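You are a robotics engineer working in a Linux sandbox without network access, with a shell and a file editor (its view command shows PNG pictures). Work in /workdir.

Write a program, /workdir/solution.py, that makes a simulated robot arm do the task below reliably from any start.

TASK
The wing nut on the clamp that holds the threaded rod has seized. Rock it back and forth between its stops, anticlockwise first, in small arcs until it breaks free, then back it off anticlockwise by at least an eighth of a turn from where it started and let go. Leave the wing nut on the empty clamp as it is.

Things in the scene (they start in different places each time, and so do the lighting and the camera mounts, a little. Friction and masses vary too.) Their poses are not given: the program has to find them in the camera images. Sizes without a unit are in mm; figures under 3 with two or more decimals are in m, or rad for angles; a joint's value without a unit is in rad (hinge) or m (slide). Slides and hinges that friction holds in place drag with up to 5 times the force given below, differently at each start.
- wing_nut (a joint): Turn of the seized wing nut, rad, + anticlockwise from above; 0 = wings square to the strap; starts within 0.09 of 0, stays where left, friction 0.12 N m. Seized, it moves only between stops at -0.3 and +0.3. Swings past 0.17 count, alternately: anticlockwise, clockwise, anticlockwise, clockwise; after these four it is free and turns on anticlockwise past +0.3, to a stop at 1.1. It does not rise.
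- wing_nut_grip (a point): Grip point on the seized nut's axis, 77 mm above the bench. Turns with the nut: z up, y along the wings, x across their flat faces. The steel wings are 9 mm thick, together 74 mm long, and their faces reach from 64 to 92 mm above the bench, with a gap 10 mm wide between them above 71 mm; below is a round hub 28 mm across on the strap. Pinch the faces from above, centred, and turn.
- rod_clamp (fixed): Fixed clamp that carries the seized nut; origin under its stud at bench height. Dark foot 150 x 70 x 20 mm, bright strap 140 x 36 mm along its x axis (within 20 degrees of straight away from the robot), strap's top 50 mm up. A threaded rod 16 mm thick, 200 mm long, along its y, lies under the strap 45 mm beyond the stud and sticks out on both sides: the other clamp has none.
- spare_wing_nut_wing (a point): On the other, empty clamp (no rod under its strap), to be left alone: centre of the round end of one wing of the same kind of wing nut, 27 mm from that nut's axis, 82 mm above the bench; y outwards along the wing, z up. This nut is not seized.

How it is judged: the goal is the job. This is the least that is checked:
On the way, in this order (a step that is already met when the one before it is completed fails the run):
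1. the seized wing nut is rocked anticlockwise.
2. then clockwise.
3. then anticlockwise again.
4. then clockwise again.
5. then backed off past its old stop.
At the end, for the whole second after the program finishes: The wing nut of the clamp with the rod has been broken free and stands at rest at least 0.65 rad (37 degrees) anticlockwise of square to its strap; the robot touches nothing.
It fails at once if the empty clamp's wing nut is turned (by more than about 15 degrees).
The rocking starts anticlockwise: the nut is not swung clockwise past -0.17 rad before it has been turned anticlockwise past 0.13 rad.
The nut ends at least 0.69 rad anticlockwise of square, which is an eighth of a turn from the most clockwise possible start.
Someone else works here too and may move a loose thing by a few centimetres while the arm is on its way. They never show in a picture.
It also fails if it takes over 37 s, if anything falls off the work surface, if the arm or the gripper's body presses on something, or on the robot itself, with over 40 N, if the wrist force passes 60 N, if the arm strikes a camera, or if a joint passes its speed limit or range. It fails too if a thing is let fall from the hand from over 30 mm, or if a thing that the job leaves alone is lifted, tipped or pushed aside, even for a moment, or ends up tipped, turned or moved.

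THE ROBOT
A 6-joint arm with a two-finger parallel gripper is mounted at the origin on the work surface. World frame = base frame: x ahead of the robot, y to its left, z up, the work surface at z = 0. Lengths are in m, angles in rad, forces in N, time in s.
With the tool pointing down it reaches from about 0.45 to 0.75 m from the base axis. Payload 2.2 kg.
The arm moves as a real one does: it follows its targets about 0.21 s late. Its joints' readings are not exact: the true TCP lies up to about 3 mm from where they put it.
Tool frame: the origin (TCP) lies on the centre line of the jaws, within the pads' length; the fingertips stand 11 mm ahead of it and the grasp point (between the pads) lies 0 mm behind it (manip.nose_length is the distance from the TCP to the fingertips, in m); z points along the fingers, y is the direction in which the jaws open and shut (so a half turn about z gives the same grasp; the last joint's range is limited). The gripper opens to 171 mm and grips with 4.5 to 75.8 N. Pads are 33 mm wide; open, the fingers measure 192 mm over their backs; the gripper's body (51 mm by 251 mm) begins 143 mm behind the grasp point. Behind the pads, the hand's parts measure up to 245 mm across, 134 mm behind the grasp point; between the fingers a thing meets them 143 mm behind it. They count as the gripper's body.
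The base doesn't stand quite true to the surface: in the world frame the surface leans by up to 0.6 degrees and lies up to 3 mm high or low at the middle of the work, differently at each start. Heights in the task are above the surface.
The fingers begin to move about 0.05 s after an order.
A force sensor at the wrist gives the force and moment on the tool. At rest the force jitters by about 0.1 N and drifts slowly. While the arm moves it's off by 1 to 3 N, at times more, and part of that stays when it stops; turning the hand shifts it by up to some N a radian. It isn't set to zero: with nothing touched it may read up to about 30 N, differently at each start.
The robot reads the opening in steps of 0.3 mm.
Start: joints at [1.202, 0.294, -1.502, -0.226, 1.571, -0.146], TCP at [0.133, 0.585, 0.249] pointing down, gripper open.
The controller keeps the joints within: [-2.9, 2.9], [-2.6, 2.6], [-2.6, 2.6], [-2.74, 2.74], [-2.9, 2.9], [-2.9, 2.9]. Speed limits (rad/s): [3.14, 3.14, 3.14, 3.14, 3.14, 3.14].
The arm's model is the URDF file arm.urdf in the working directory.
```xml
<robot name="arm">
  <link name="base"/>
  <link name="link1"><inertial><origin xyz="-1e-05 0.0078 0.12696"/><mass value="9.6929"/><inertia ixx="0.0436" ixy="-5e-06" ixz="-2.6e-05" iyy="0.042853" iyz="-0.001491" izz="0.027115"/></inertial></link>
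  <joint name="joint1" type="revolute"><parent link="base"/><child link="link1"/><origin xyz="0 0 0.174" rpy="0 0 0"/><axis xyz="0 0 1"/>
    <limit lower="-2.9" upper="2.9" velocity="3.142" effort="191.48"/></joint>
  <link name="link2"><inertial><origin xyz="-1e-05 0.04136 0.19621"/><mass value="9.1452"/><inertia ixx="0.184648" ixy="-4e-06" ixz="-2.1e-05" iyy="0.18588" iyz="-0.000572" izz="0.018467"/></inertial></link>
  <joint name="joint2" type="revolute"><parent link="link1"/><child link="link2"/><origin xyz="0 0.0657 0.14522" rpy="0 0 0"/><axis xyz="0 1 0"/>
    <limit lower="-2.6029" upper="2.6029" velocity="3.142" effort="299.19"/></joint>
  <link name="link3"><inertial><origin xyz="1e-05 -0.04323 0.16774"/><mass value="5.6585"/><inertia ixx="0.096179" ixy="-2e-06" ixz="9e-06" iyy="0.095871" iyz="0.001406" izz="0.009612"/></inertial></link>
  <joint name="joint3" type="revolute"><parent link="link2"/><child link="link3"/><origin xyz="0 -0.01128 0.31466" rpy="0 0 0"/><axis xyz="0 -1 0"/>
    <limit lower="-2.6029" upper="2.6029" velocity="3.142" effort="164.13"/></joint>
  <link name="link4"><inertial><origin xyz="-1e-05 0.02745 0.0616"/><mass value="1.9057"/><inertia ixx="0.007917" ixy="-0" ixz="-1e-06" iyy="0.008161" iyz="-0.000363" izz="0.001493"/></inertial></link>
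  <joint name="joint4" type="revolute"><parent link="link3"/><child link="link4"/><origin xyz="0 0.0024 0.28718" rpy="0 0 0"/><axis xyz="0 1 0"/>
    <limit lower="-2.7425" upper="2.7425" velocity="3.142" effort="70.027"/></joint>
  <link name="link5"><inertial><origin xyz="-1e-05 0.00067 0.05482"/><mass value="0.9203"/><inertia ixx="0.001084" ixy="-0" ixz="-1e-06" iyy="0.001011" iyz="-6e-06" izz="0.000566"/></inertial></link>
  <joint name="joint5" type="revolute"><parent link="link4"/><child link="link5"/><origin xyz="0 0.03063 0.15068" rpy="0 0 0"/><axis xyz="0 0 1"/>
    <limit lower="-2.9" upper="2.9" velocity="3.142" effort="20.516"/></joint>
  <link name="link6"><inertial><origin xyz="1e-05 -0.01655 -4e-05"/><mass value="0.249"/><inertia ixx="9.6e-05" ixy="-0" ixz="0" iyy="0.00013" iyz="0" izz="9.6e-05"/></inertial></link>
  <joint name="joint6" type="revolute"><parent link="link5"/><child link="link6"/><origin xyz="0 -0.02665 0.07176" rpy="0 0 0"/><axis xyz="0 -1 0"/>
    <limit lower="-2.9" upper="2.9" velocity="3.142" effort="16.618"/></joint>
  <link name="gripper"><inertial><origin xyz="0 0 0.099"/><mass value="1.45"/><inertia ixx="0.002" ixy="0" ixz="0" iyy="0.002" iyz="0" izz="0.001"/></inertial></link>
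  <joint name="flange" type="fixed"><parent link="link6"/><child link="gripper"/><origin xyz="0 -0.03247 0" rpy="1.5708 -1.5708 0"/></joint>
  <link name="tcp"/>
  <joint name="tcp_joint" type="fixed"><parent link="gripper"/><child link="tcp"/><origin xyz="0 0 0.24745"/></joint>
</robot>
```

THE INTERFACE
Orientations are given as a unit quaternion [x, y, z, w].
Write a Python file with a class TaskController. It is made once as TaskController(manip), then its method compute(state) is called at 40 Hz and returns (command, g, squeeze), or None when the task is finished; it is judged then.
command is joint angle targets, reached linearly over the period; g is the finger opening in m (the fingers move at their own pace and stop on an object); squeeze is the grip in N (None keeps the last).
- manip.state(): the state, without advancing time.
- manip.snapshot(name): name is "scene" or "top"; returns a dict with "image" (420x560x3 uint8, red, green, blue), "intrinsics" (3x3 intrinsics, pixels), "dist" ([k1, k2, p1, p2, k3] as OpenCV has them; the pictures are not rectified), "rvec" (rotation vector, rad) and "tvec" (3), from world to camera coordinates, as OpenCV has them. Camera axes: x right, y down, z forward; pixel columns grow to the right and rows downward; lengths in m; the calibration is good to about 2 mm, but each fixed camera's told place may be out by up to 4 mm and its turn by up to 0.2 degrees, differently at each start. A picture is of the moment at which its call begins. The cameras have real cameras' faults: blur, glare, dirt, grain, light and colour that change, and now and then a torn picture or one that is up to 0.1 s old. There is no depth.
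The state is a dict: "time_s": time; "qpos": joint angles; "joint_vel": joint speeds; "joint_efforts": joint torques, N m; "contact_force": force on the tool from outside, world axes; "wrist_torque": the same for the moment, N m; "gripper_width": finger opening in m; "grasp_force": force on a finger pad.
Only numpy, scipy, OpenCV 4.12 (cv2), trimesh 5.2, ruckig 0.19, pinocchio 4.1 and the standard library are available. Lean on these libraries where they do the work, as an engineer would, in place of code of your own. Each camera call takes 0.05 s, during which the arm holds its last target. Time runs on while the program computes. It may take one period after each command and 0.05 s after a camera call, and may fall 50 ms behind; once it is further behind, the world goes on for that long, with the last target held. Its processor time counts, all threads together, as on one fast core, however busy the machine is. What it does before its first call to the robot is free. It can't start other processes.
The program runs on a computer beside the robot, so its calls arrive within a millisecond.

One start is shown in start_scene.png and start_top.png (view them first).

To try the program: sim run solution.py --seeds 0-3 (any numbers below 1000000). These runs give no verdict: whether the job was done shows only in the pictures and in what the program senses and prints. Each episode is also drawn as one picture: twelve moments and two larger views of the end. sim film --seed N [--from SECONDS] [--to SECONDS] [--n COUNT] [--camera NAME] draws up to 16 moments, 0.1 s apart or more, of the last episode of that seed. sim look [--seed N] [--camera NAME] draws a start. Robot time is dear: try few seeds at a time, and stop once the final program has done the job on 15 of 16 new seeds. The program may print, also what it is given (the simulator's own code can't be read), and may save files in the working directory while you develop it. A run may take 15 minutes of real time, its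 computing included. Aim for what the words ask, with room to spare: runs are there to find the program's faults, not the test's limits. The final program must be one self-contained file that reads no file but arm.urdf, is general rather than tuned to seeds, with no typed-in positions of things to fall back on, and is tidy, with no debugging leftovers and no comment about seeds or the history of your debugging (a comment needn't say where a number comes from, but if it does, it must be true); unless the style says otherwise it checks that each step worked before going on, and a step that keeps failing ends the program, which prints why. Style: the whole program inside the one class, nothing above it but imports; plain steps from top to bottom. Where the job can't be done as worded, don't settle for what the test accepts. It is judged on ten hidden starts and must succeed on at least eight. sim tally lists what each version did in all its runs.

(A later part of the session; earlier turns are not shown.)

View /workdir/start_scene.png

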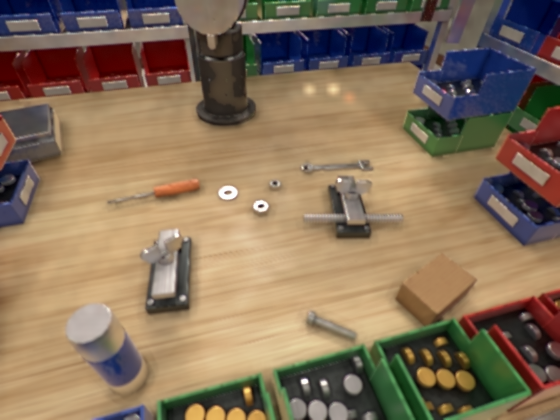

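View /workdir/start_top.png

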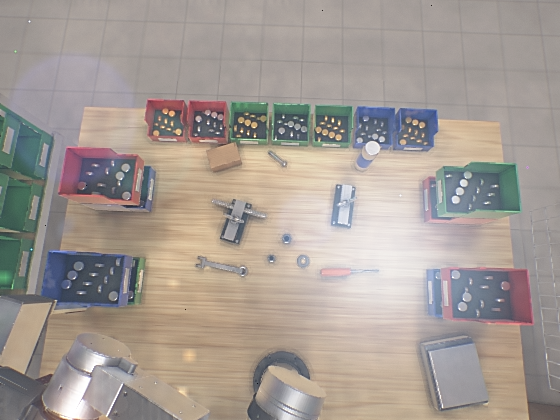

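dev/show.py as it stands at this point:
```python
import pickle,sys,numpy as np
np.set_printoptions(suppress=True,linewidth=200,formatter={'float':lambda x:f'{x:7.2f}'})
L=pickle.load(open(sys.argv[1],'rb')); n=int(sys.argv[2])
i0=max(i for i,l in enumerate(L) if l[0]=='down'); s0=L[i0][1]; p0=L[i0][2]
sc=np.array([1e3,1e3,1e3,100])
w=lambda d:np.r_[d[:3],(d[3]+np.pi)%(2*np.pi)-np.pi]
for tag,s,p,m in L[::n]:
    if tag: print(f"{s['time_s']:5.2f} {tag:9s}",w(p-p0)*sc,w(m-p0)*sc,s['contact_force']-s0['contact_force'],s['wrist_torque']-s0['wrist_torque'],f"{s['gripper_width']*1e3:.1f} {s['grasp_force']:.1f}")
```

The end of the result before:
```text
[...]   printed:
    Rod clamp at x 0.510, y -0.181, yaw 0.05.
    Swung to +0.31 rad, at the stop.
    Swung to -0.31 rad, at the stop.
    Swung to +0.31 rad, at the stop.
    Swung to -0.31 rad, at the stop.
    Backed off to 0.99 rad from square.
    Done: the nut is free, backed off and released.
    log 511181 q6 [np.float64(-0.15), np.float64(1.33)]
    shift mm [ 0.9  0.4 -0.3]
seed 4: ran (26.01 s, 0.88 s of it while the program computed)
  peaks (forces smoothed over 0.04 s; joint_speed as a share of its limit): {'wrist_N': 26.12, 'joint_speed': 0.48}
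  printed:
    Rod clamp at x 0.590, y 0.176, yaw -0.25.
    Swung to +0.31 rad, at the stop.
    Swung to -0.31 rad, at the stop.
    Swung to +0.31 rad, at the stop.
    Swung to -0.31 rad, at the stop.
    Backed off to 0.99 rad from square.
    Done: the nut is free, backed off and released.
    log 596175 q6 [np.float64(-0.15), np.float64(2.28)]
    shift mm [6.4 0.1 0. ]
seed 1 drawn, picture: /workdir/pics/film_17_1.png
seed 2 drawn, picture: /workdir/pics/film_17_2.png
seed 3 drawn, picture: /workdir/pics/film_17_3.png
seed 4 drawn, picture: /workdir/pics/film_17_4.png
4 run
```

```bash
cd /workdir; python3 dev/show.py data/log_528175.pkl 5 | cut -c1-175 | sed -n '10,150p'
```

```bash
cd /workdir; python3 dev/show.py data/log_596175.pkl 3 | cut -c1-175 | sed -n '20,80p'
```

View /workdir/pics/film_17_1.png

```text
 7.12 down      [   0.00    0.00    4.16    0.00] [  -0.01   -0.01   13.07   -0.01] [  -0.27    0.19    0.14] [  -0.00    0.01   -0.01] 59.9 0.0
 7.25 down      [   0.00    0.00    1.12    0.00] [  -0.03   -0.01    7.94   -0.01] [  -0.14   -0.28   -0.42] [  -0.01    0.00   -0.00] 59.9 0.0
 7.38 down      [   0.00    0.00    0.00    0.00] [  -0.06    0.01    3.91   -0.01] [  -0.23   -0.28   -0.25] [  -0.01   -0.00    0.00] 59.9 0.0
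 7.50 down      [   0.00    0.00    0.00    0.00] [  -0.07    0.04    1.44   -0.01] [  -0.14   -0.16   -0.15] [   0.00    0.01   -0.00] 59.9 0.0
 7.62 down      [   0.00    0.00    0.00    0.00] [   0.09   -0.05    0.67   -0.01] [  -0.10   -0.05   -0.30] [   0.00    0.01   -0.01] 59.9 0.0
 7.75 down      [   0.00    0.00    0.00    0.00] [   0.17   -0.08    0.45   -0.01] [  -0.04   -0.35   -0.02] [  -0.01   -0.00    0.00] 59.9 0.0
 7.88 zero_sens [   0.00    0.00    0.00    0.00] [   0.11   -0.05    0.26   -0.01] [   0.08   -0.16   -0.20] [  -0.01    0.00   -0.01] 59.9 0.0
 8.00 wait      [   0.00    0.00    0.00    0.00] [   0.07   -0.03    0.14   -0.00] [  -0.01   -0.12    0.00] [  -0.01    0.00    0.01] 59.9 0.0
 8.12 wait      [   0.00    0.00    0.00    0.00] [   0.04   -0.02    0.08   -0.01] [   0.17   -0.24   -0.09] [  -0.01   -0.00   -0.00] 54.7 0.0
 8.25 wait      [   0.00    0.00    0.00    0.00] [   0.03   -0.01    0.04   -0.00] [   0.02   -0.28   -0.15] [  -0.00    0.00   -0.01] 39.9 0.0
 8.38 wait      [   0.00    0.00    0.00    0.00] [   0.02   -0.00    0.02   -0.00] [  -0.05   -0.20   -0.08] [  -0.01   -0.00    0.00] 24.1 0.0
 8.50 wait      [   0.00    0.00    0.00    0.00] [   1.59    1.37    0.39   -0.08] [   9.20   -0.52   -5.83] [  -0.28   -2.68   -0.28] 11.7 9.8
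 8.62 wait      [   0.00    0.00    0.00    0.00] [   1.48    1.40    0.35   -0.07] [   4.90    1.68   -1.86] [   0.44   -1.30   -0.24] 11.0 9.6
 8.75 centre    [   0.09    0.04    0.00    0.00] [   1.48    1.40    0.35   -0.07] [   4.72    1.82   -1.81] [   0.46   -1.27   -0.23] 11.0 9.6
 8.88 centre    [   0.24    0.10    0.00    0.00] [   1.48    1.40    0.36   -0.07] [   4.72    1.75   -1.84] [   0.44   -1.28   -0.24] 11.0 9.6
 9.00 centre    [   0.38    0.16    0.00    0.00] [   1.48    1.40    0.36   -0.07] [   4.81    1.67   -1.83] [   0.42   -1.30   -0.24] 11.0 9.6
 9.12 centre    [   0.53    0.22    0.00    0.00] [   1.49    1.40    0.35   -0.09] [   4.31    1.98   -1.37] [   0.46   -1.20   -0.24] 11.0 9.6
 9.25 centre    [   0.66    0.29    0.00    0.00] [   1.49    1.39    0.33   -0.07] [   4.31    2.55   -0.21] [   0.65   -1.13   -0.24] 11.0 9.6
 9.38 centre    [   0.78    0.39    0.00    0.00] [   1.50    1.39    0.33   -0.04] [   3.45    2.74    0.70] [   0.81   -0.95   -0.23] 11.0 9.6
 9.50 centre    [   0.89    0.50    0.00    0.00] [   1.51    1.38    0.32    0.00] [   3.31    3.72    1.50] [   1.02   -0.88   -0.23] 11.0 9.6
 9.62 centre    [   0.98    0.63    0.00    0.00] [   1.52    1.37    0.31    0.01] [   2.82    4.11    2.52] [   1.17   -0.74   -0.24] 11.0 9.6
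 9.75 centre    [   1.05    0.77    0.00    0.00] [   1.53    1.38    0.30    0.01] [   2.15    4.24    3.23] [   1.21   -0.57   -0.24] 11.0 9.6
 9.88 centre    [   1.11    0.91    0.00    0.00] [   1.54    1.38    0.29    0.01] [   1.79    4.57    3.78] [   1.29   -0.49   -0.24] 11.0 9.6
10.00 centre    [   1.16    1.06    0.00    0.00] [   1.54    1.38    0.29    0.01] [   1.71    4.62    3.97] [   1.33   -0.45   -0.24] 11.0 9.6
10.12 centre    [   1.21    1.21    0.00    0.00] [   1.55    1.38    0.29    0.01] [   1.57    4.59    4.30] [   1.33   -0.42   -0.24] 11.0 9.6
10.25 centre    [   1.26    1.36    0.00    0.00] [   1.55    1.39    0.28    0.01] [   1.46    4.48    4.55] [   1.34   -0.39   -0.25] 11.0 9.6
10.38 centre    [   1.30    1.50    0.00    0.00] [   1.55    1.39    0.28    0.00] [   1.54    4.59    4.74] [   1.35   -0.41   -0.24] 11.0 9.6
10.50 centre    [   1.35    1.65    0.00    0.00] [   1.55    1.40    0.27   -0.00] [   1.48    4.39    5.09] [   1.33   -0.40   -0.23] 11.0 9.6
10.62 centre    [   1.40    1.79    0.00    0.00] [   1.55    1.40    0.28   -0.01] [   1.64    4.10    4.83] [   1.25   -0.42   -0.23] 11.0 9.6
10.75 centre    [   1.45    1.92    0.00    0.00] [   1.55    1.42    0.27   -0.02] [   1.70    3.91    4.84] [   1.18   -0.42   -0.24] 11.0 9.6
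10.88 centre    [   1.50    2.04    0.00    0.00] [   1.55    1.42    0.28   -0.02] [   1.67    3.57    4.92] [   1.10   -0.43   -0.24] 11.0 9.6
11.00 centre    [   1.55    2.15    0.00    0.00] [   1.55    1.43    0.28   -0.03] [   1.74    3.14    4.82] [   1.04   -0.45   -0.23] 11.0 9.6
11.12 centre    [   1.61    2.25    0.00    0.00] [   1.55    1.44    0.27   -0.04] [   1.75    2.97    4.92] [   0.96   -0.42   -0.23] 11.0 9.6
11.25 centre    [   1.66    2.34    0.00    0.00] [   1.56    1.44    0.27   -0.04] [   1.47    2.85    5.05] [   0.93   -0.37   -0.24] 11.0 9.6
11.38 give_way  [   1.70    2.43    0.00    0.00] [   1.56    1.45    0.27   -0.07] [   1.47    2.79    5.24] [   0.91   -0.30   -0.28] 11.0 11.5
11.50 give_way  [   1.72    2.53    0.00    0.00] [   1.19    1.00    0.20   -0.03] [   0.14    2.54    5.90] [   0.70    0.06   -0.05] 8.9 22.6
11.62 give_way  [   1.72    2.60    0.00    0.00] [   1.19    1.01    0.20   -0.02] [   0.09    2.14    5.93] [   0.68    0.15   -0.08] 8.9 33.2
11.75 give_way  [   1.72    2.67    0.00    0.00] [   1.19    1.00    0.21   -0.01] [   0.18    2.13    5.92] [   0.64    0.13   -0.08] 8.9 43.7
11.88 centre    [   1.73    2.74    0.00    0.00] [   1.18    1.01    0.21   -0.01] [   0.15    1.89    5.84] [   0.62    0.12   -0.09] 8.9 50.0
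12.00 centre    [   1.73    2.80    0.00    0.00] [   1.19    1.01    0.21   -0.00] [   0.29    1.57    5.61] [   0.59    0.10   -0.09] 8.9 50.0
12.12 swing     [   1.74    2.86    0.00    1.88] [   1.18    1.02    0.20   -0.00] [   0.40    1.50    5.50] [   0.56    0.07   -0.10] 8.9 50.0
12.25 swing     [   1.74    2.92    0.00    6.88] [   1.16    1.01    0.20    0.74] [  -0.31    2.08    6.12] [   0.59    0.21   -0.32] 8.9 50.0
12.38 swing     [   1.69    3.00    0.00   13.13] [   1.01    0.94    0.19    3.70] [  -2.83    2.45    8.41] [   0.85    0.90   -0.35] 8.9 50.0
12.50 swing     [   1.54    3.10    0.00   16.53] [   0.78    0.82    0.16    8.52] [  -6.63    3.80   12.93] [   1.19    1.91   -0.36] 8.9 50.0
12.62 swing     [   1.28    3.24    0.00   18.03] [   0.59    0.70    0.14   12.93] [  -9.17    4.63   15.70] [   1.48    2.75   -0.38] 8.9 50.0
12.75 swing     [   0.96    3.40    0.00   19.53] [   0.44    0.62    0.14   15.75] [ -10.14    4.28   16.87] [   1.49    2.91   -0.41] 8.9 50.0
12.88 swing     [   0.72    3.51    0.00   21.03] [   0.29    0.58    0.16   17.75] [  -6.19    2.58   12.98] [   0.93    1.85   -0.38] 8.9 50.0
13.00 swing     [   0.59    3.56    0.00   22.53] [   0.17    0.54    0.18   19.42] [  -3.49    0.57   10.15] [   0.48    1.04   -0.37] 8.9 50.0
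13.12 swing     [   0.50    3.58    0.00   24.03] [   0.07    0.50    0.19   20.98] [  -1.81    0.10    8.33] [   0.21    0.58   -0.36] 8.9 50.0
13.25 swing     [   0.45    3.59    0.00   25.53] [  -0.02    0.53    0.17   22.29] [  -1.31    0.55    7.07] [   0.01    0.24   -0.75] 8.9 50.0
13.38 swing     [   0.41    3.62    0.00   21.54] [  -0.11    0.57    0.14   23.34] [  -1.18    0.96    6.43] [  -0.11    0.07   -1.08] 8.9 50.0
13.50 swing     [   0.39    3.64    0.00   17.17] [  -0.10    0.54    0.16   22.62] [  -0.44    0.19    4.91] [  -0.39   -0.37   -0.49] 8.9 50.0
13.62 swing     [   0.43    3.59    0.00   10.92] [   0.04    0.54    0.22   20.06] [   3.29   -3.40    2.44] [  -0.70   -0.87    0.30] 8.9 50.0
13.75 swing     [   0.60    3.46    0.00    4.67] [   0.24    0.70    0.24   15.32] [   6.91   -4.59   -1.27] [  -1.05   -1.86    0.34] 8.9 50.0
13.88 swing     [   0.89    3.30    0.00   -1.58] [   0.50    0.86    0.27    9.66] [  10.75   -5.82   -5.57] [  -1.45   -2.96    0.38] 8.9 50.0
14.00 swing     [   1.30    3.10    0.00   -7.83] [   0.78    1.01    0.30    3.63] [  14.99   -7.32  -10.54] [  -1.94   -4.25    0.42] 8.9 50.0
14.12 swing     [   1.75    2.91    0.00  -14.08] [   1.14    1.13    0.29   -2.53] [  13.82   -5.72   -9.49] [  -1.60   -3.83    0.42] 8.9 50.0
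14.25 swing     [   2.13    2.77    0.00  -20.33] [   1.53    1.23    0.28   -8.75] [  11.13   -4.10   -6.08] [  -1.08   -3.07    0.42] 8.9 50.0
14.38 swing     [   2.46    2.67    0.00  -26.58] [   1.92    1.30    0.27  -14.97] [   9.86   -2.81   -4.96] [  -0.85   -2.73    0.41] 8.9 50.0
14.50 swing     [   2.76    2.61    0.00  -32.83] [   2.30    1.36    0.27  -21.21] [   9.48   -1.69   -5.16] [  -0.72   -2.60    0.42] 8.9 50.0
14.62 swing     [   3.06    2.57    0.00  -35.28] [   2.67    1.41    0.27  -27.38] [   9.87   -1.55   -4.42] [  -0.67   -2.61    0.42] 8.9 50.0
14.75 swing     [   3.37    2.52    0.00  -36.78] [   2.97    1.42    0.26  -31.86] [   9.46   -1.43   -3.78] [  -0.55   -2.40    0.41] 8.9 50.0
14.88 swing     [   3.62    2.50    0.00  -38.28] [   3.16    1.42    0.25  -34.60] [   7.49   -0.62   -1.47] [  -0.33   -1.87    0.42] 8.9 50.0
15.00 swing     [   3.82    2.50    0.00  -39.78] [   3.30    1.42    0.23  -36.57] [   5.81   -0.10    0.45] [  -0.14   -1.35    0.41] 8.9 50.0
15.12 swing     [   3.97    2.52    0.00  -41.28] [   3.43    1.42    0.23  -38.29] [   4.43    0.27    1.68] [  -0.05   -1.02    0.41] 8.9 50.0
15.25 swing     [   4.09    2.52    0.00  -42.78] [   3.53    1.42    0.22  -39.80] [   3.10    0.16    2.72] [  -0.16   -0.63    0.74] 8.9 50.0
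15.38 swing     [   4.15    2.52    0.00  -38.10] [   3.55    1.44    0.20  -40.52] [   1.22   -0.62    4.34] [  -0.34   -0.13    1.34] 8.9 50.0
15.50 swing     [   4.16    2.52    0.00  -33.10] [   3.58    1.43    0.19  -39.69] [  -0.14    0.04    6.24] [  -0.21    0.38    0.57] 8.9 50.0
15.62 swing     [   4.11    2.55    0.00  -26.85] [   3.48    1.43    0.17  -36.94] [  -3.11    1.30    9.12] [   0.10    1.12   -0.28] 8.9 50.0
15.75 swing     [   3.92    2.63    0.00  -20.60] [   3.25    1.42    0.14  -32.00] [  -7.76    3.50   14.27] [   0.64    2.48   -0.33] 8.9 50.0
15.88 swing     [   3.58    2.77    0.00  -14.35] [   2.97    1.38    0.10  -26.24] [ -13.39    4.94   20.93] [   1.30    4.07   -0.38] 8.9 50.0
16.00 swing     [   3.08    2.97    0.00   -8.10] [   2.64    1.33    0.08  -20.17] [ -16.63    5.87   24.66] [   1.68    5.07   -0.43] 8.9 50.0
16.12 swing     [   2.59    3.13    0.00   -1.85] [   2.24    1.28    0.10  -13.98] [ -14.75    4.33   21.95] [   1.22    4.37   -0.41] 8.9 50.0
16.25 swing     [   2.17    3.25    0.00    4.40] [   1.83    1.21    0.11   -7.74] [ -12.25    2.90   19.15] [   0.72    3.63   -0.40] 8.9 50.0
16.38 swing     [   1.83    3.31    0.00   10.65] [   1.44    1.12    0.12   -1.49] [ -10.49    1.01   17.49] [   0.33    3.12   -0.40] 8.9 50.0
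16.50 swing     [   1.52    3.33    0.00   15.95] [   1.07    0.99    0.14    4.75] [  -9.60   -0.10   15.68] [   0.08    2.80   -0.41] 8.9 50.0
16.62 swing     [   1.24    3.32    0.00   17.45] [   0.73    0.84    0.15   10.50] [  -8.50   -0.94   14.80] [  -0.11    2.52   -0.37] 8.9 50.0
16.75 swing     [   1.00    3.28    0.00   18.95] [   0.50    0.75    0.15   14.13] [  -7.20   -1.53   13.06] [  -0.37    2.03   -0.42] 8.9 50.0
16.88 swing     [   0.81    3.22    0.00   20.45] [   0.36    0.68    0.17   16.49] [  -5.28   -2.45   10.72] [  -0.56    1.53   -0.39] 8.9 50.0
17.00 swing     [   0.68    3.14    0.00   21.95] [   0.25    0.62    0.18   18.30] [  -3.99   -2.97    9.72] [  -0.69    1.16   -0.39] 8.9 50.0
17.12 swing     [   0.57    3.05    0.00   23.45] [   0.15    0.57    0.18   19.91] [  -3.20   -3.07    8.74] [  -0.76    0.93   -0.38] 8.9 50.0
17.25 swing     [   0.48    2.95    0.00   24.95] [   0.06    0.52    0.19   21.43] [  -2.76   -3.12    8.11] [  -0.78    0.80   -0.41] 8.9 50.0
17.38 swing     [   0.38    2.88    0.00   26.45] [  -0.04    0.56    0.15   22.73] [  -3.09   -2.08    7.67] [  -0.82    0.66   -0.78] 8.9 50.0
17.50 swing     [   0.29    2.84    0.00   21.12] [  -0.11    0.58    0.13   23.50] [  -2.67   -1.35    7.34] [  -0.87    0.48   -0.96] 8.9 50.0
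17.62 swing     [   0.23    2.78    0.00   16.12] [  -0.07    0.55    0.16   22.31] [  -1.26   -2.92    6.06] [  -1.05    0.13   -0.12] 8.9 50.0
17.75 swing     [   0.24    2.66    0.00    9.87] [   0.08    0.59    0.20   19.12] [   1.49   -4.45    4.37] [  -1.06   -0.31    0.29] 8.9 50.0
17.88 swing     [   0.35    2.51    0.00    3.62] [   0.31    0.75    0.22   14.11] [   4.78   -5.32    1.07] [  -1.31   -1.17    0.32] 8.9 50.0
18.00 swing     [   0.56    2.34    0.00   -2.63] [   0.57    0.90    0.24    8.33] [   8.38   -6.30   -3.24] [  -1.69   -2.29    0.36] 8.9 50.0
18.12 swing     [   0.92    2.13    0.00   -8.88] [   0.86    1.05    0.27    2.26] [  13.09   -7.80   -8.04] [  -2.15   -3.60    0.40] 8.9 50.0
18.25 swing     [   1.35    1.89    0.00  -15.13] [   1.20    1.17    0.27   -3.91] [  13.55   -7.11   -8.25] [  -2.03   -3.66    0.41] 8.9 50.0
18.38 swing     [   1.73    1.72    0.00  -21.38] [   1.60    1.26    0.26  -10.13] [  11.07   -5.36   -5.91] [  -1.52   -2.89    0.40] 8.9 50.0
18.50 swing     [   2.04    1.59    0.00  -27.63] [   1.99    1.33    0.25  -16.36] [   9.48   -3.86   -4.15] [  -1.22   -2.55    0.42] 8.9 50.0
18.62 swing     [   2.33    1.48    0.00  -33.88] [   2.37    1.38    0.25  -22.61] [   9.18   -3.38   -3.83] [  -1.03   -2.41    0.42] 8.9 50.0
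18.75 swing     [   2.62    1.40    0.00  -35.38] [   2.74    1.41    0.25  -28.63] [   9.35   -2.55   -3.15] [  -0.94   -2.40    0.40] 8.9 50.0
18.88 swing     [   2.90    1.35    0.00  -36.88] [   3.01    1.41    0.24  -32.68] [   8.25   -1.67   -1.74] [  -0.70   -2.04    0.39] 8.9 50.0
19.00 swing     [   3.12    1.32    0.00  -38.38] [   3.19    1.40    0.22  -35.23] [   6.19   -0.31    0.56] [  -0.37   -1.44    0.39] 8.9 50.0
19.12 swing     [   3.30    1.33    0.00  -39.88] [   3.33    1.39    0.22  -37.12] [   4.94    0.03    1.52] [  -0.18   -1.10    0.39] 8.9 50.0
19.25 swing     [   3.44    1.35    0.00  -41.38] [   3.44    1.39    0.21  -38.70] [   4.59    0.46    3.05] [  -0.11   -0.87    0.39] 8.9 50.0
19.38 turn      [   3.57    1.37    0.00  -39.81] [   3.51    1.40    0.19  -39.94] [   3.52    0.44    3.72] [  -0.09   -0.64    0.89] 8.9 50.0
19.50 turn      [   3.64    1.39    0.00  -37.31] [   3.54    1.41    0.18  -40.40] [   1.73    0.84    5.65] [   0.00   -0.21    1.26] 8.9 50.0
19.62 turn      [   3.68    1.44    0.00  -31.81] [   3.56    1.38    0.18  -39.42] [   0.61    1.88    7.24] [   0.28    0.19    0.04] 8.9 50.0
19.75 turn      [   3.63    1.53    0.00  -25.56] [   3.41    1.38    0.16  -35.99] [  -2.77    3.02   11.04] [   0.71    1.13   -0.26] 8.9 50.0
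19.88 turn      [   3.47    1.67    0.00  -19.31] [   3.15    1.35    0.13  -30.84] [  -7.31    5.36   16.54] [   1.30    2.51   -0.30] 8.9 50.0
20.00 turn      [   3.13    1.88    0.00  -13.06] [   2.87    1.32    0.08  -24.99] [ -13.03    7.34   22.59] [   1.91    4.05   -0.36] 8.9 50.0
20.12 turn      [   2.64    2.14    0.00   -6.81] [   2.54    1.27    0.07  -18.89] [ -16.41    8.46   25.81] [   2.21    4.95   -0.39] 8.9 50.0
20.25 turn      [   2.18    2.38    0.00   -0.56] [   2.13    1.22    0.08  -12.69] [ -13.40    6.53   23.18] [   1.71    4.19   -0.38] 8.9 50.0
20.38 turn      [   1.80    2.55    0.00    5.69] [   1.72    1.14    0.10   -6.47] [ -11.10    4.26   20.46] [   1.23    3.47   -0.38] 8.9 50.0
20.50 turn      [   1.49    2.67    0.00   11.94] [   1.34    1.04    0.11   -0.23] [  -9.56    3.05   18.21] [   0.86    2.99   -0.37] 8.9 50.0
20.62 turn      [   1.20    2.73    0.00   16.29] [   0.96    0.92    0.12    6.01] [  -8.91    0.99   16.74] [   0.55    2.67   -0.37] 8.9 50.0
20.75 turn      [   0.95    2.76    0.00   17.79] [   0.64    0.80    0.13   11.40] [  -7.59    0.35   15.00] [   0.25    2.31   -0.37] 8.9 50.0
20.88 turn      [   0.74    2.75    0.00   19.29] [   0.44    0.71    0.14   14.72] [  -6.11   -1.27   12.87] [  -0.08    1.81   -0.37] 8.9 50.0
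21.00 turn      [   0.59    2.71    0.00   20.79] [   0.30    0.66    0.15   16.92] [  -4.29   -1.46   11.51] [  -0.29    1.37   -0.36] 8.9 50.0
21.12 turn      [   0.48    2.65    0.00   22.29] [   0.19    0.60    0.16   18.66] [  -3.21   -2.05   10.32] [  -0.42    1.06   -0.35] 8.9 50.0
21.25 turn      [   0.39    2.59    0.00   23.79] [   0.10    0.55    0.16   20.25] [  -2.54   -2.45    9.43] [  -0.48    0.89   -0.36] 8.9 50.0
21.38 turn      [   0.31    2.52    0.00   25.29] [   0.02    0.50    0.16   21.78] [  -2.46   -2.69    9.34] [  -0.51    0.81   -0.36] 8.9 50.0
21.50 turn      [   0.24    2.45    0.00   26.79] [  -0.06    0.44    0.17   23.29] [  -2.52   -2.45    9.38] [  -0.50    0.80   -0.36] 8.9 50.0
21.62 turn      [   0.16    2.38    0.00   28.66] [  -0.14    0.39    0.17   24.79] [  -2.40   -2.64    9.29] [  -0.49    0.81   -0.36] 8.9 50.0
21.75 turn      [   0.09    2.30    0.00   33.29] [  -0.22    0.33    0.17   26.52] [  -2.48   -2.51    9.69] [  -0.46    0.86   -0.37] 8.9 50.0
21.88 turn      [  -0.00    2.24    0.00   39.54] [  -0.37    0.22    0.16   29.63] [  -3.28   -2.56   10.55] [  -0.41    1.09   -0.38] 8.9 50.0
22.00 turn      [  -0.13    2.17    0.00   45.79] [  -0.59    0.03    0.16   34.44] [  -4.58   -2.28   11.33] [  -0.35    1.42   -0.40] 8.9 50.0
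22.12 turn      [  -0.29    2.10    0.00   52.04] [  -0.84   -0.20    0.15   40.14] [  -5.13   -2.25   11.90] [  -0.35    1.65   -0.41] 8.9 50.0
22.25 turn      [  -0.46    2.03    0.00   58.29] [  -1.09   -0.47    0.16   46.18] [  -5.36   -2.58   12.71] [  -0.39    1.80   -0.43] 8.9 50.0
22.38 turn      [  -0.64    1.94    0.00   64.54] [  -1.34   -0.75    0.16   52.35] [  -5.98   -3.48   12.52] [  -0.48    1.80   -0.44] 8.9 50.0
22.50 turn      [  -0.82    1.83    0.00   70.79] [  -1.57   -1.04    0.17   58.56] [  -5.98   -3.99   12.16] [  -0.63    1.71   -0.45] 8.9 50.0
22.62 turn      [  -0.99    1.71    0.00   77.04] [  -1.79   -1.36    0.18   64.79] [  -5.33   -4.67   11.35] [  -0.79    1.55   -0.45] 8.9 50.0
22.75 turn      [  -1.13    1.55    0.00   83.29] [  -1.99   -1.69    0.18   71.02] [  -4.16   -5.52   10.20] [  -0.97    1.34   -0.46] 8.9 50.0
22.88 turn      [  -1.25    1.38    0.00   89.54] [  -2.17   -2.02    0.19   77.25] [  -3.65   -5.93    9.56] [  -1.15    1.14   -0.47] 8.9 50.0
23.00 turn      [  -1.35    1.18    0.00   91.53] [  -2.32   -2.36    0.19   83.44] [  -3.06   -6.66    8.82] [  -1.32    0.97   -0.47] 8.9 50.0
23.12 turn      [  -1.44    0.97    0.00   91.53] [  -2.42   -2.62    0.20   87.71] [  -2.79   -7.13    7.62] [  -1.38    0.82   -0.47] 8.9 50.0
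23.25 turn      [  -1.51    0.76    0.00   91.53] [  -2.46   -2.73    0.20   89.57] [  -2.23   -7.07    7.78] [  -1.34    0.73   -0.47] 8.9 50.0
23.38 wait      [  -1.54    0.68    0.00   91.53] [  -2.47   -2.78    0.21   90.28] [  -2.10   -6.74    7.91] [  -1.23    0.68   -0.47] 8.9 50.0
23.50 wait      [  -1.54    0.68    0.00   91.53] [  -3.18    1.37   -2.06   91.01] [  -0.15   -0.75   -1.37] [   0.05    0.10   -0.14] 19.6 0.0
23.62 wait      [  -1.54    0.68    0.00   91.53] [  -3.00    1.16   -1.72   91.24] [   0.34   -1.43    0.07] [  -0.03    0.05   -0.14] 35.1 0.0
23.75 wait      [  -1.54    0.68    0.00   91.53] [  -2.64    0.90   -1.22   91.36] [   0.22   -1.66   -0.06] [  -0.06    0.05   -0.14] 50.9 0.0
23.88 wait      [  -1.54    0.68    0.00   91.53] [  -2.36    0.88   -0.82   91.43] [   0.16   -1.49   -0.19] [  -0.06    0.07   -0.15] 59.2 0.0
24.00 wait      [  -1.54    0.68    0.00   91.53] [  -2.14    0.88   -0.57   91.47] [   0.16   -1.30   -0.25] [  -0.05    0.07   -0.15] 59.9 0.0
24.12 move_to_h [  -1.54    0.68    5.29   91.53] [  -1.87    0.80   -0.28   91.50] [   0.19   -1.70   -0.36] [  -0.05    0.07   -0.14] 59.9 0.0
24.25 move_to_h [  -1.54    0.68   19.22   91.53] [  -1.99    0.82    1.70   91.50] [   0.32   -1.70   -0.52] [  -0.06    0.06   -0.14] 59.9 0.0
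24.38 move_to_h [  -1.54    0.68   38.92   91.53] [  -2.22    0.95    9.82   91.51] [   0.25   -1.65   -1.22] [  -0.06    0.07   -0.15] 59.9 0.0
24.50 move_to_h [  -1.54    0.68   61.50   91.53] [  -1.58    0.63   25.21   91.51] [   1.13   -1.81   -0.90] [  -0.06    0.06   -0.14] 59.9 0.0
24.62 move_to_h [  -1.54    0.68   84.08   91.53] [  -1.26    0.49   44.79   91.52] [  -0.24   -1.33   -1.38] [  -0.05    0.07   -0.14] 59.9 0.0
```

```text
 7.31 down      [   0.00    0.00    0.00    0.00] [  -0.08   -0.02    2.70   -0.01] [   0.43   -0.01    0.02] [   0.01   -0.00   -0.01] 59.9 0.0
 7.38 down      [   0.00    0.00    0.00    0.00] [  -0.09   -0.03    1.43   -0.01] [  -0.09   -0.05   -0.32] [   0.00    0.01   -0.00] 59.9 0.0
 7.46 down      [   0.00    0.00    0.00    0.00] [  -0.01   -0.01    0.83   -0.01] [  -0.06    0.13   -0.11] [   0.01    0.01   -0.01] 59.9 0.0
 7.53 down      [   0.00    0.00    0.00    0.00] [   0.13    0.01    0.63   -0.01] [  -0.08    0.03   -0.15] [   0.00   -0.00   -0.00] 59.9 0.0
 7.61 down      [   0.00    0.00    0.00    0.00] [   0.18    0.02    0.51   -0.00] [  -0.11    0.11   -0.06] [   0.01    0.00   -0.00] 59.9 0.0
 7.68 down      [   0.00    0.00    0.00    0.00] [   0.16    0.01    0.38   -0.00] [  -0.02   -0.06   -0.25] [   0.01    0.01   -0.00] 59.9 0.0
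 7.76 zero_sens [   0.00    0.00    0.00    0.00] [   0.11    0.01    0.26   -0.00] [   0.10   -0.05   -0.29] [   0.01    0.01    0.00] 59.9 0.0
 7.83 zero_sens [   0.00    0.00    0.00    0.00] [   0.08    0.00    0.18   -0.00] [   0.03   -0.01   -0.23] [   0.01    0.01    0.01] 59.9 0.0
 7.91 wait      [   0.00    0.00    0.00    0.00] [   0.06   -0.00    0.12    0.00] [  -0.05    0.11   -0.25] [   0.01   -0.00   -0.00] 59.9 0.0
 7.98 wait      [   0.00    0.00    0.00    0.00] [   0.04   -0.00    0.08    0.00] [   0.08    0.25   -0.20] [   0.01   -0.00    0.00] 57.1 0.0
 8.06 wait      [   0.00    0.00    0.00    0.00] [   0.04   -0.00    0.06    0.00] [   0.11    0.10   -0.26] [   0.01    0.00   -0.00] 49.2 0.0
 8.13 wait      [   0.00    0.00    0.00    0.00] [   0.03   -0.00    0.04    0.00] [   0.08    0.12   -0.32] [   0.01    0.00   -0.00] 39.9 0.0
 8.21 wait      [   0.00    0.00    0.00    0.00] [   0.02   -0.00    0.02    0.00] [   0.07    0.11   -0.27] [   0.01   -0.00   -0.01] 30.6 0.0
 8.28 wait      [   0.00    0.00    0.00    0.00] [   0.01   -0.01    0.01    0.00] [  -0.01    0.13   -0.12] [   0.00   -0.01   -0.00] 21.0 0.0
 8.36 wait      [   0.00    0.00    0.00    0.00] [   1.93   -0.63    0.61   -0.22] [  20.99    3.50  -15.67] [   0.89   -5.68   -0.22] 15.1 9.7
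 8.43 wait      [   0.00    0.00    0.00    0.00] [   2.03   -0.60    0.60   -0.18] [  20.37    2.61  -14.52] [   0.46   -5.55   -0.22] 15.1 9.7
 8.51 wait      [   0.00    0.00    0.00    0.00] [   2.13   -0.63    0.62   -0.22] [  21.14    3.33  -15.53] [   0.72   -5.68   -0.22] 14.8 9.8
 8.58 centre    [   0.13    0.02    0.00    0.00] [   2.08   -0.62    0.61   -0.21] [  20.74    2.94  -15.32] [   0.62   -5.62   -0.22] 15.1 9.7
 8.66 centre    [   0.52    0.08    0.00    0.00] [   2.08   -0.63    0.62   -0.21] [  20.85    2.96  -15.22] [   0.65   -5.62   -0.22] 15.1 9.7
 8.73 centre    [   0.91    0.13    0.00    0.00] [   2.14   -0.64    0.61   -0.22] [  20.79    2.98  -15.36] [   0.67   -5.62   -0.22] 14.8 9.7
 8.81 centre    [   1.29    0.18    0.00    0.00] [   2.40   -0.67    0.62   -0.21] [  20.54    2.53  -15.51] [   0.54   -5.59   -0.22] 14.4 9.7
 8.88 centre    [   1.68    0.23    0.00    0.00] [   2.80   -0.73    0.62   -0.23] [  20.69    2.43  -15.70] [   0.50   -5.59   -0.23] 13.4 9.8
 8.96 centre    [   2.06    0.27    0.00    0.00] [   3.19   -0.79    0.63   -0.23] [  20.74    2.04  -15.64] [   0.40   -5.59   -0.23] 12.7 9.8
 9.03 centre    [   2.45    0.31    0.00    0.00] [   3.59   -0.84    0.63   -0.24] [  20.68    1.93  -15.59] [   0.37   -5.58   -0.24] 12.0 9.8
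 9.11 centre    [   2.82    0.34    0.00    0.00] [   3.93   -0.89    0.61   -0.25] [  19.15    1.60  -14.07] [   0.31   -5.18   -0.24] 11.4 9.8
 9.18 centre    [   3.13    0.36    0.00    0.00] [   4.02   -0.87    0.57   -0.24] [  14.76    0.93  -10.12] [   0.08   -4.01   -0.25] 11.4 9.8
 9.26 centre    [   3.36    0.37    0.00    0.00] [   4.09   -0.87    0.54   -0.24] [  11.19    0.25   -6.83] [  -0.07   -2.98   -0.25] 11.4 9.8
 9.33 centre    [   3.53    0.37    0.00    0.00] [   4.15   -0.86    0.51   -0.23] [   8.12   -0.30   -4.10] [  -0.24   -2.09   -0.25] 11.4 9.8
 9.41 centre    [   3.64    0.36    0.00    0.00] [   4.21   -0.85    0.50   -0.23] [   5.21   -0.67   -1.64] [  -0.37   -1.33   -0.26] 11.4 9.8
 9.48 centre    [   3.71    0.34    0.00    0.00] [   4.24   -0.85    0.48   -0.22] [   3.23   -1.20    0.30] [  -0.47   -0.77   -0.27] 11.4 9.8
 9.56 centre    [   3.76    0.32    0.00    0.00] [   4.26   -0.85    0.47   -0.22] [   2.50   -1.29    1.20] [  -0.51   -0.59   -0.26] 11.4 9.8
 9.63 centre    [   3.80    0.29    0.00    0.00] [   4.27   -0.84    0.46   -0.19] [   1.91   -1.43    2.03] [  -0.58   -0.40   -0.26] 11.4 9.8
 9.71 give_way  [   3.83    0.25    0.00    0.00] [   4.30   -0.84    0.46   -0.19] [   1.47   -1.96    2.77] [  -0.69   -0.25   -0.30] 11.0 11.7
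 9.78 give_way  [   3.90    0.22    0.00    0.00] [   4.44   -0.58    0.41   -0.20] [   5.32   -1.36   -0.77] [  -0.40   -1.38   -0.35] 9.6 18.5
 9.86 give_way  [   3.99    0.19    0.00    0.00] [   4.51   -0.45    0.41   -0.06] [   4.51   -1.85    1.06] [  -0.56   -1.05   -0.21] 8.9 24.7
 9.93 give_way  [   4.07    0.15    0.00    0.00] [   4.51   -0.45    0.41   -0.06] [   4.44   -1.92    0.98] [  -0.58   -1.04   -0.23] 8.9 31.1
10.01 give_way  [   4.15    0.11    0.00    0.00] [   4.51   -0.45    0.41   -0.06] [   4.38   -2.26    1.48] [  -0.65   -1.01   -0.26] 8.9 37.4
10.08 give_way  [   4.23    0.06    0.00    0.00] [   4.51   -0.44    0.41   -0.06] [   3.69   -2.45    2.15] [  -0.75   -0.85   -0.28] 8.9 43.7
10.16 centre    [   4.29    0.01    0.00    0.00] [   4.51   -0.43    0.40   -0.06] [   3.09   -2.87    3.17] [  -0.86   -0.65   -0.28] 8.9 50.0
10.23 centre    [   4.33   -0.05    0.00    0.00] [   4.52   -0.43    0.39   -0.06] [   2.24   -3.16    4.16] [  -0.96   -0.43   -0.28] 8.9 50.0
10.31 centre    [   4.37   -0.11    0.00    0.00] [   4.53   -0.43    0.38   -0.05] [   1.51   -3.58    5.28] [  -1.06   -0.18   -0.29] 8.9 50.0
10.38 centre    [   4.38   -0.18    0.00    0.00] [   4.54   -0.43    0.38   -0.04] [   0.79   -3.79    6.23] [  -1.12    0.02   -0.29] 8.9 50.0
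10.46 centre    [   4.39   -0.25    0.00    0.00] [   4.54   -0.43    0.38   -0.03] [   0.40   -3.77    6.28] [  -1.13    0.08   -0.29] 8.9 50.0
10.53 centre    [   4.39   -0.32    0.00    0.00] [   4.54   -0.43    0.37   -0.02] [   0.36   -3.85    6.41] [  -1.13    0.09   -0.29] 8.9 50.0
10.61 centre    [   4.40   -0.40    0.00    0.00] [   4.54   -0.43    0.38   -0.01] [   0.47   -3.71    6.47] [  -1.13    0.09   -0.30] 8.9 50.0
10.68 centre    [   4.41   -0.47    0.00    0.00] [   4.54   -0.43    0.38   -0.00] [   0.39   -3.78    6.40] [  -1.13    0.09   -0.30] 8.9 50.0
10.76 centre    [   4.42   -0.54    0.00    0.00] [   4.54   -0.43    0.38    0.01] [   0.51   -3.74    6.41] [  -1.13    0.09   -0.31] 8.9 50.0
10.83 centre    [   4.42   -0.61    0.00    0.00] [   4.54   -0.42    0.38    0.02] [   0.55   -3.80    6.37] [  -1.14    0.09   -0.30] 8.9 50.0
10.91 centre    [   4.43   -0.68    0.00    0.00] [   4.55   -0.43    0.38    0.03] [   0.47   -3.75    6.37] [  -1.13    0.09   -0.31] 8.9 50.0
10.98 centre    [   4.44   -0.75    0.00    0.00] [   4.55   -0.43    0.38    0.04] [   0.52   -3.74    6.29] [  -1.13    0.09   -0.30] 8.9 50.0
11.06 centre    [   4.45   -0.82    0.00    0.00] [   4.55   -0.43    0.38    0.05] [   0.52   -3.66    6.35] [  -1.13    0.08   -0.31] 8.9 50.0
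11.13 centre    [   4.46   -0.89    0.00    0.00] [   4.55   -0.43    0.38    0.06] [   0.48   -3.66    6.39] [  -1.14    0.08   -0.30] 8.9 50.0
11.21 centre    [   4.46   -0.96    0.00    0.00] [   4.55   -0.43    0.38    0.07] [   0.44   -3.65    6.32] [  -1.13    0.10   -0.31] 8.9 50.0
11.28 centre    [   4.47   -1.02    0.00    0.00] [   4.55   -0.43    0.38    0.08] [   0.21   -3.62    6.50] [  -1.10    0.14   -0.31] 8.9 50.0
11.36 centre    [   4.47   -1.09    0.00    0.00] [   4.55   -0.44    0.37    0.08] [   0.18   -3.54    6.55] [  -1.08    0.17   -0.31] 8.9 50.0
11.43 centre    [   4.47   -1.15    0.00    0.00] [   4.55   -0.44    0.37    0.09] [   0.02   -3.41    6.67] [  -1.07    0.21   -0.31] 8.9 50.0
11.51 centre    [   4.47   -1.22    0.00    0.00] [   4.56   -0.44    0.37    0.09] [  -0.06   -3.28    6.78] [  -1.05    0.25   -0.31] 8.9 50.0
11.58 swing     [   4.46   -1.28    0.00    0.38] [   4.55   -0.45    0.37    0.09] [  -0.29   -3.24    6.89] [  -1.03    0.28   -0.31] 8.9 50.0
11.66 swing     [   4.46   -1.33    0.00    1.88] [   4.56   -0.45    0.37    0.14] [  -0.19   -3.02    6.95] [  -1.02    0.31   -0.31] 8.9 50.0
11.73 swing     [   4.45   -1.39    0.00    4.50] [   4.57   -0.45    0.37    0.50] [  -0.12   -2.91    6.84] [  -0.99    0.28   -0.31] 8.9 50.0
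11.81 swing     [   4.45   -1.45    0.00    8.13] [   4.59   -0.46    0.38    1.47] [   0.25   -2.86    6.79] [  -0.96    0.19   -0.31] 8.9 50.0
```

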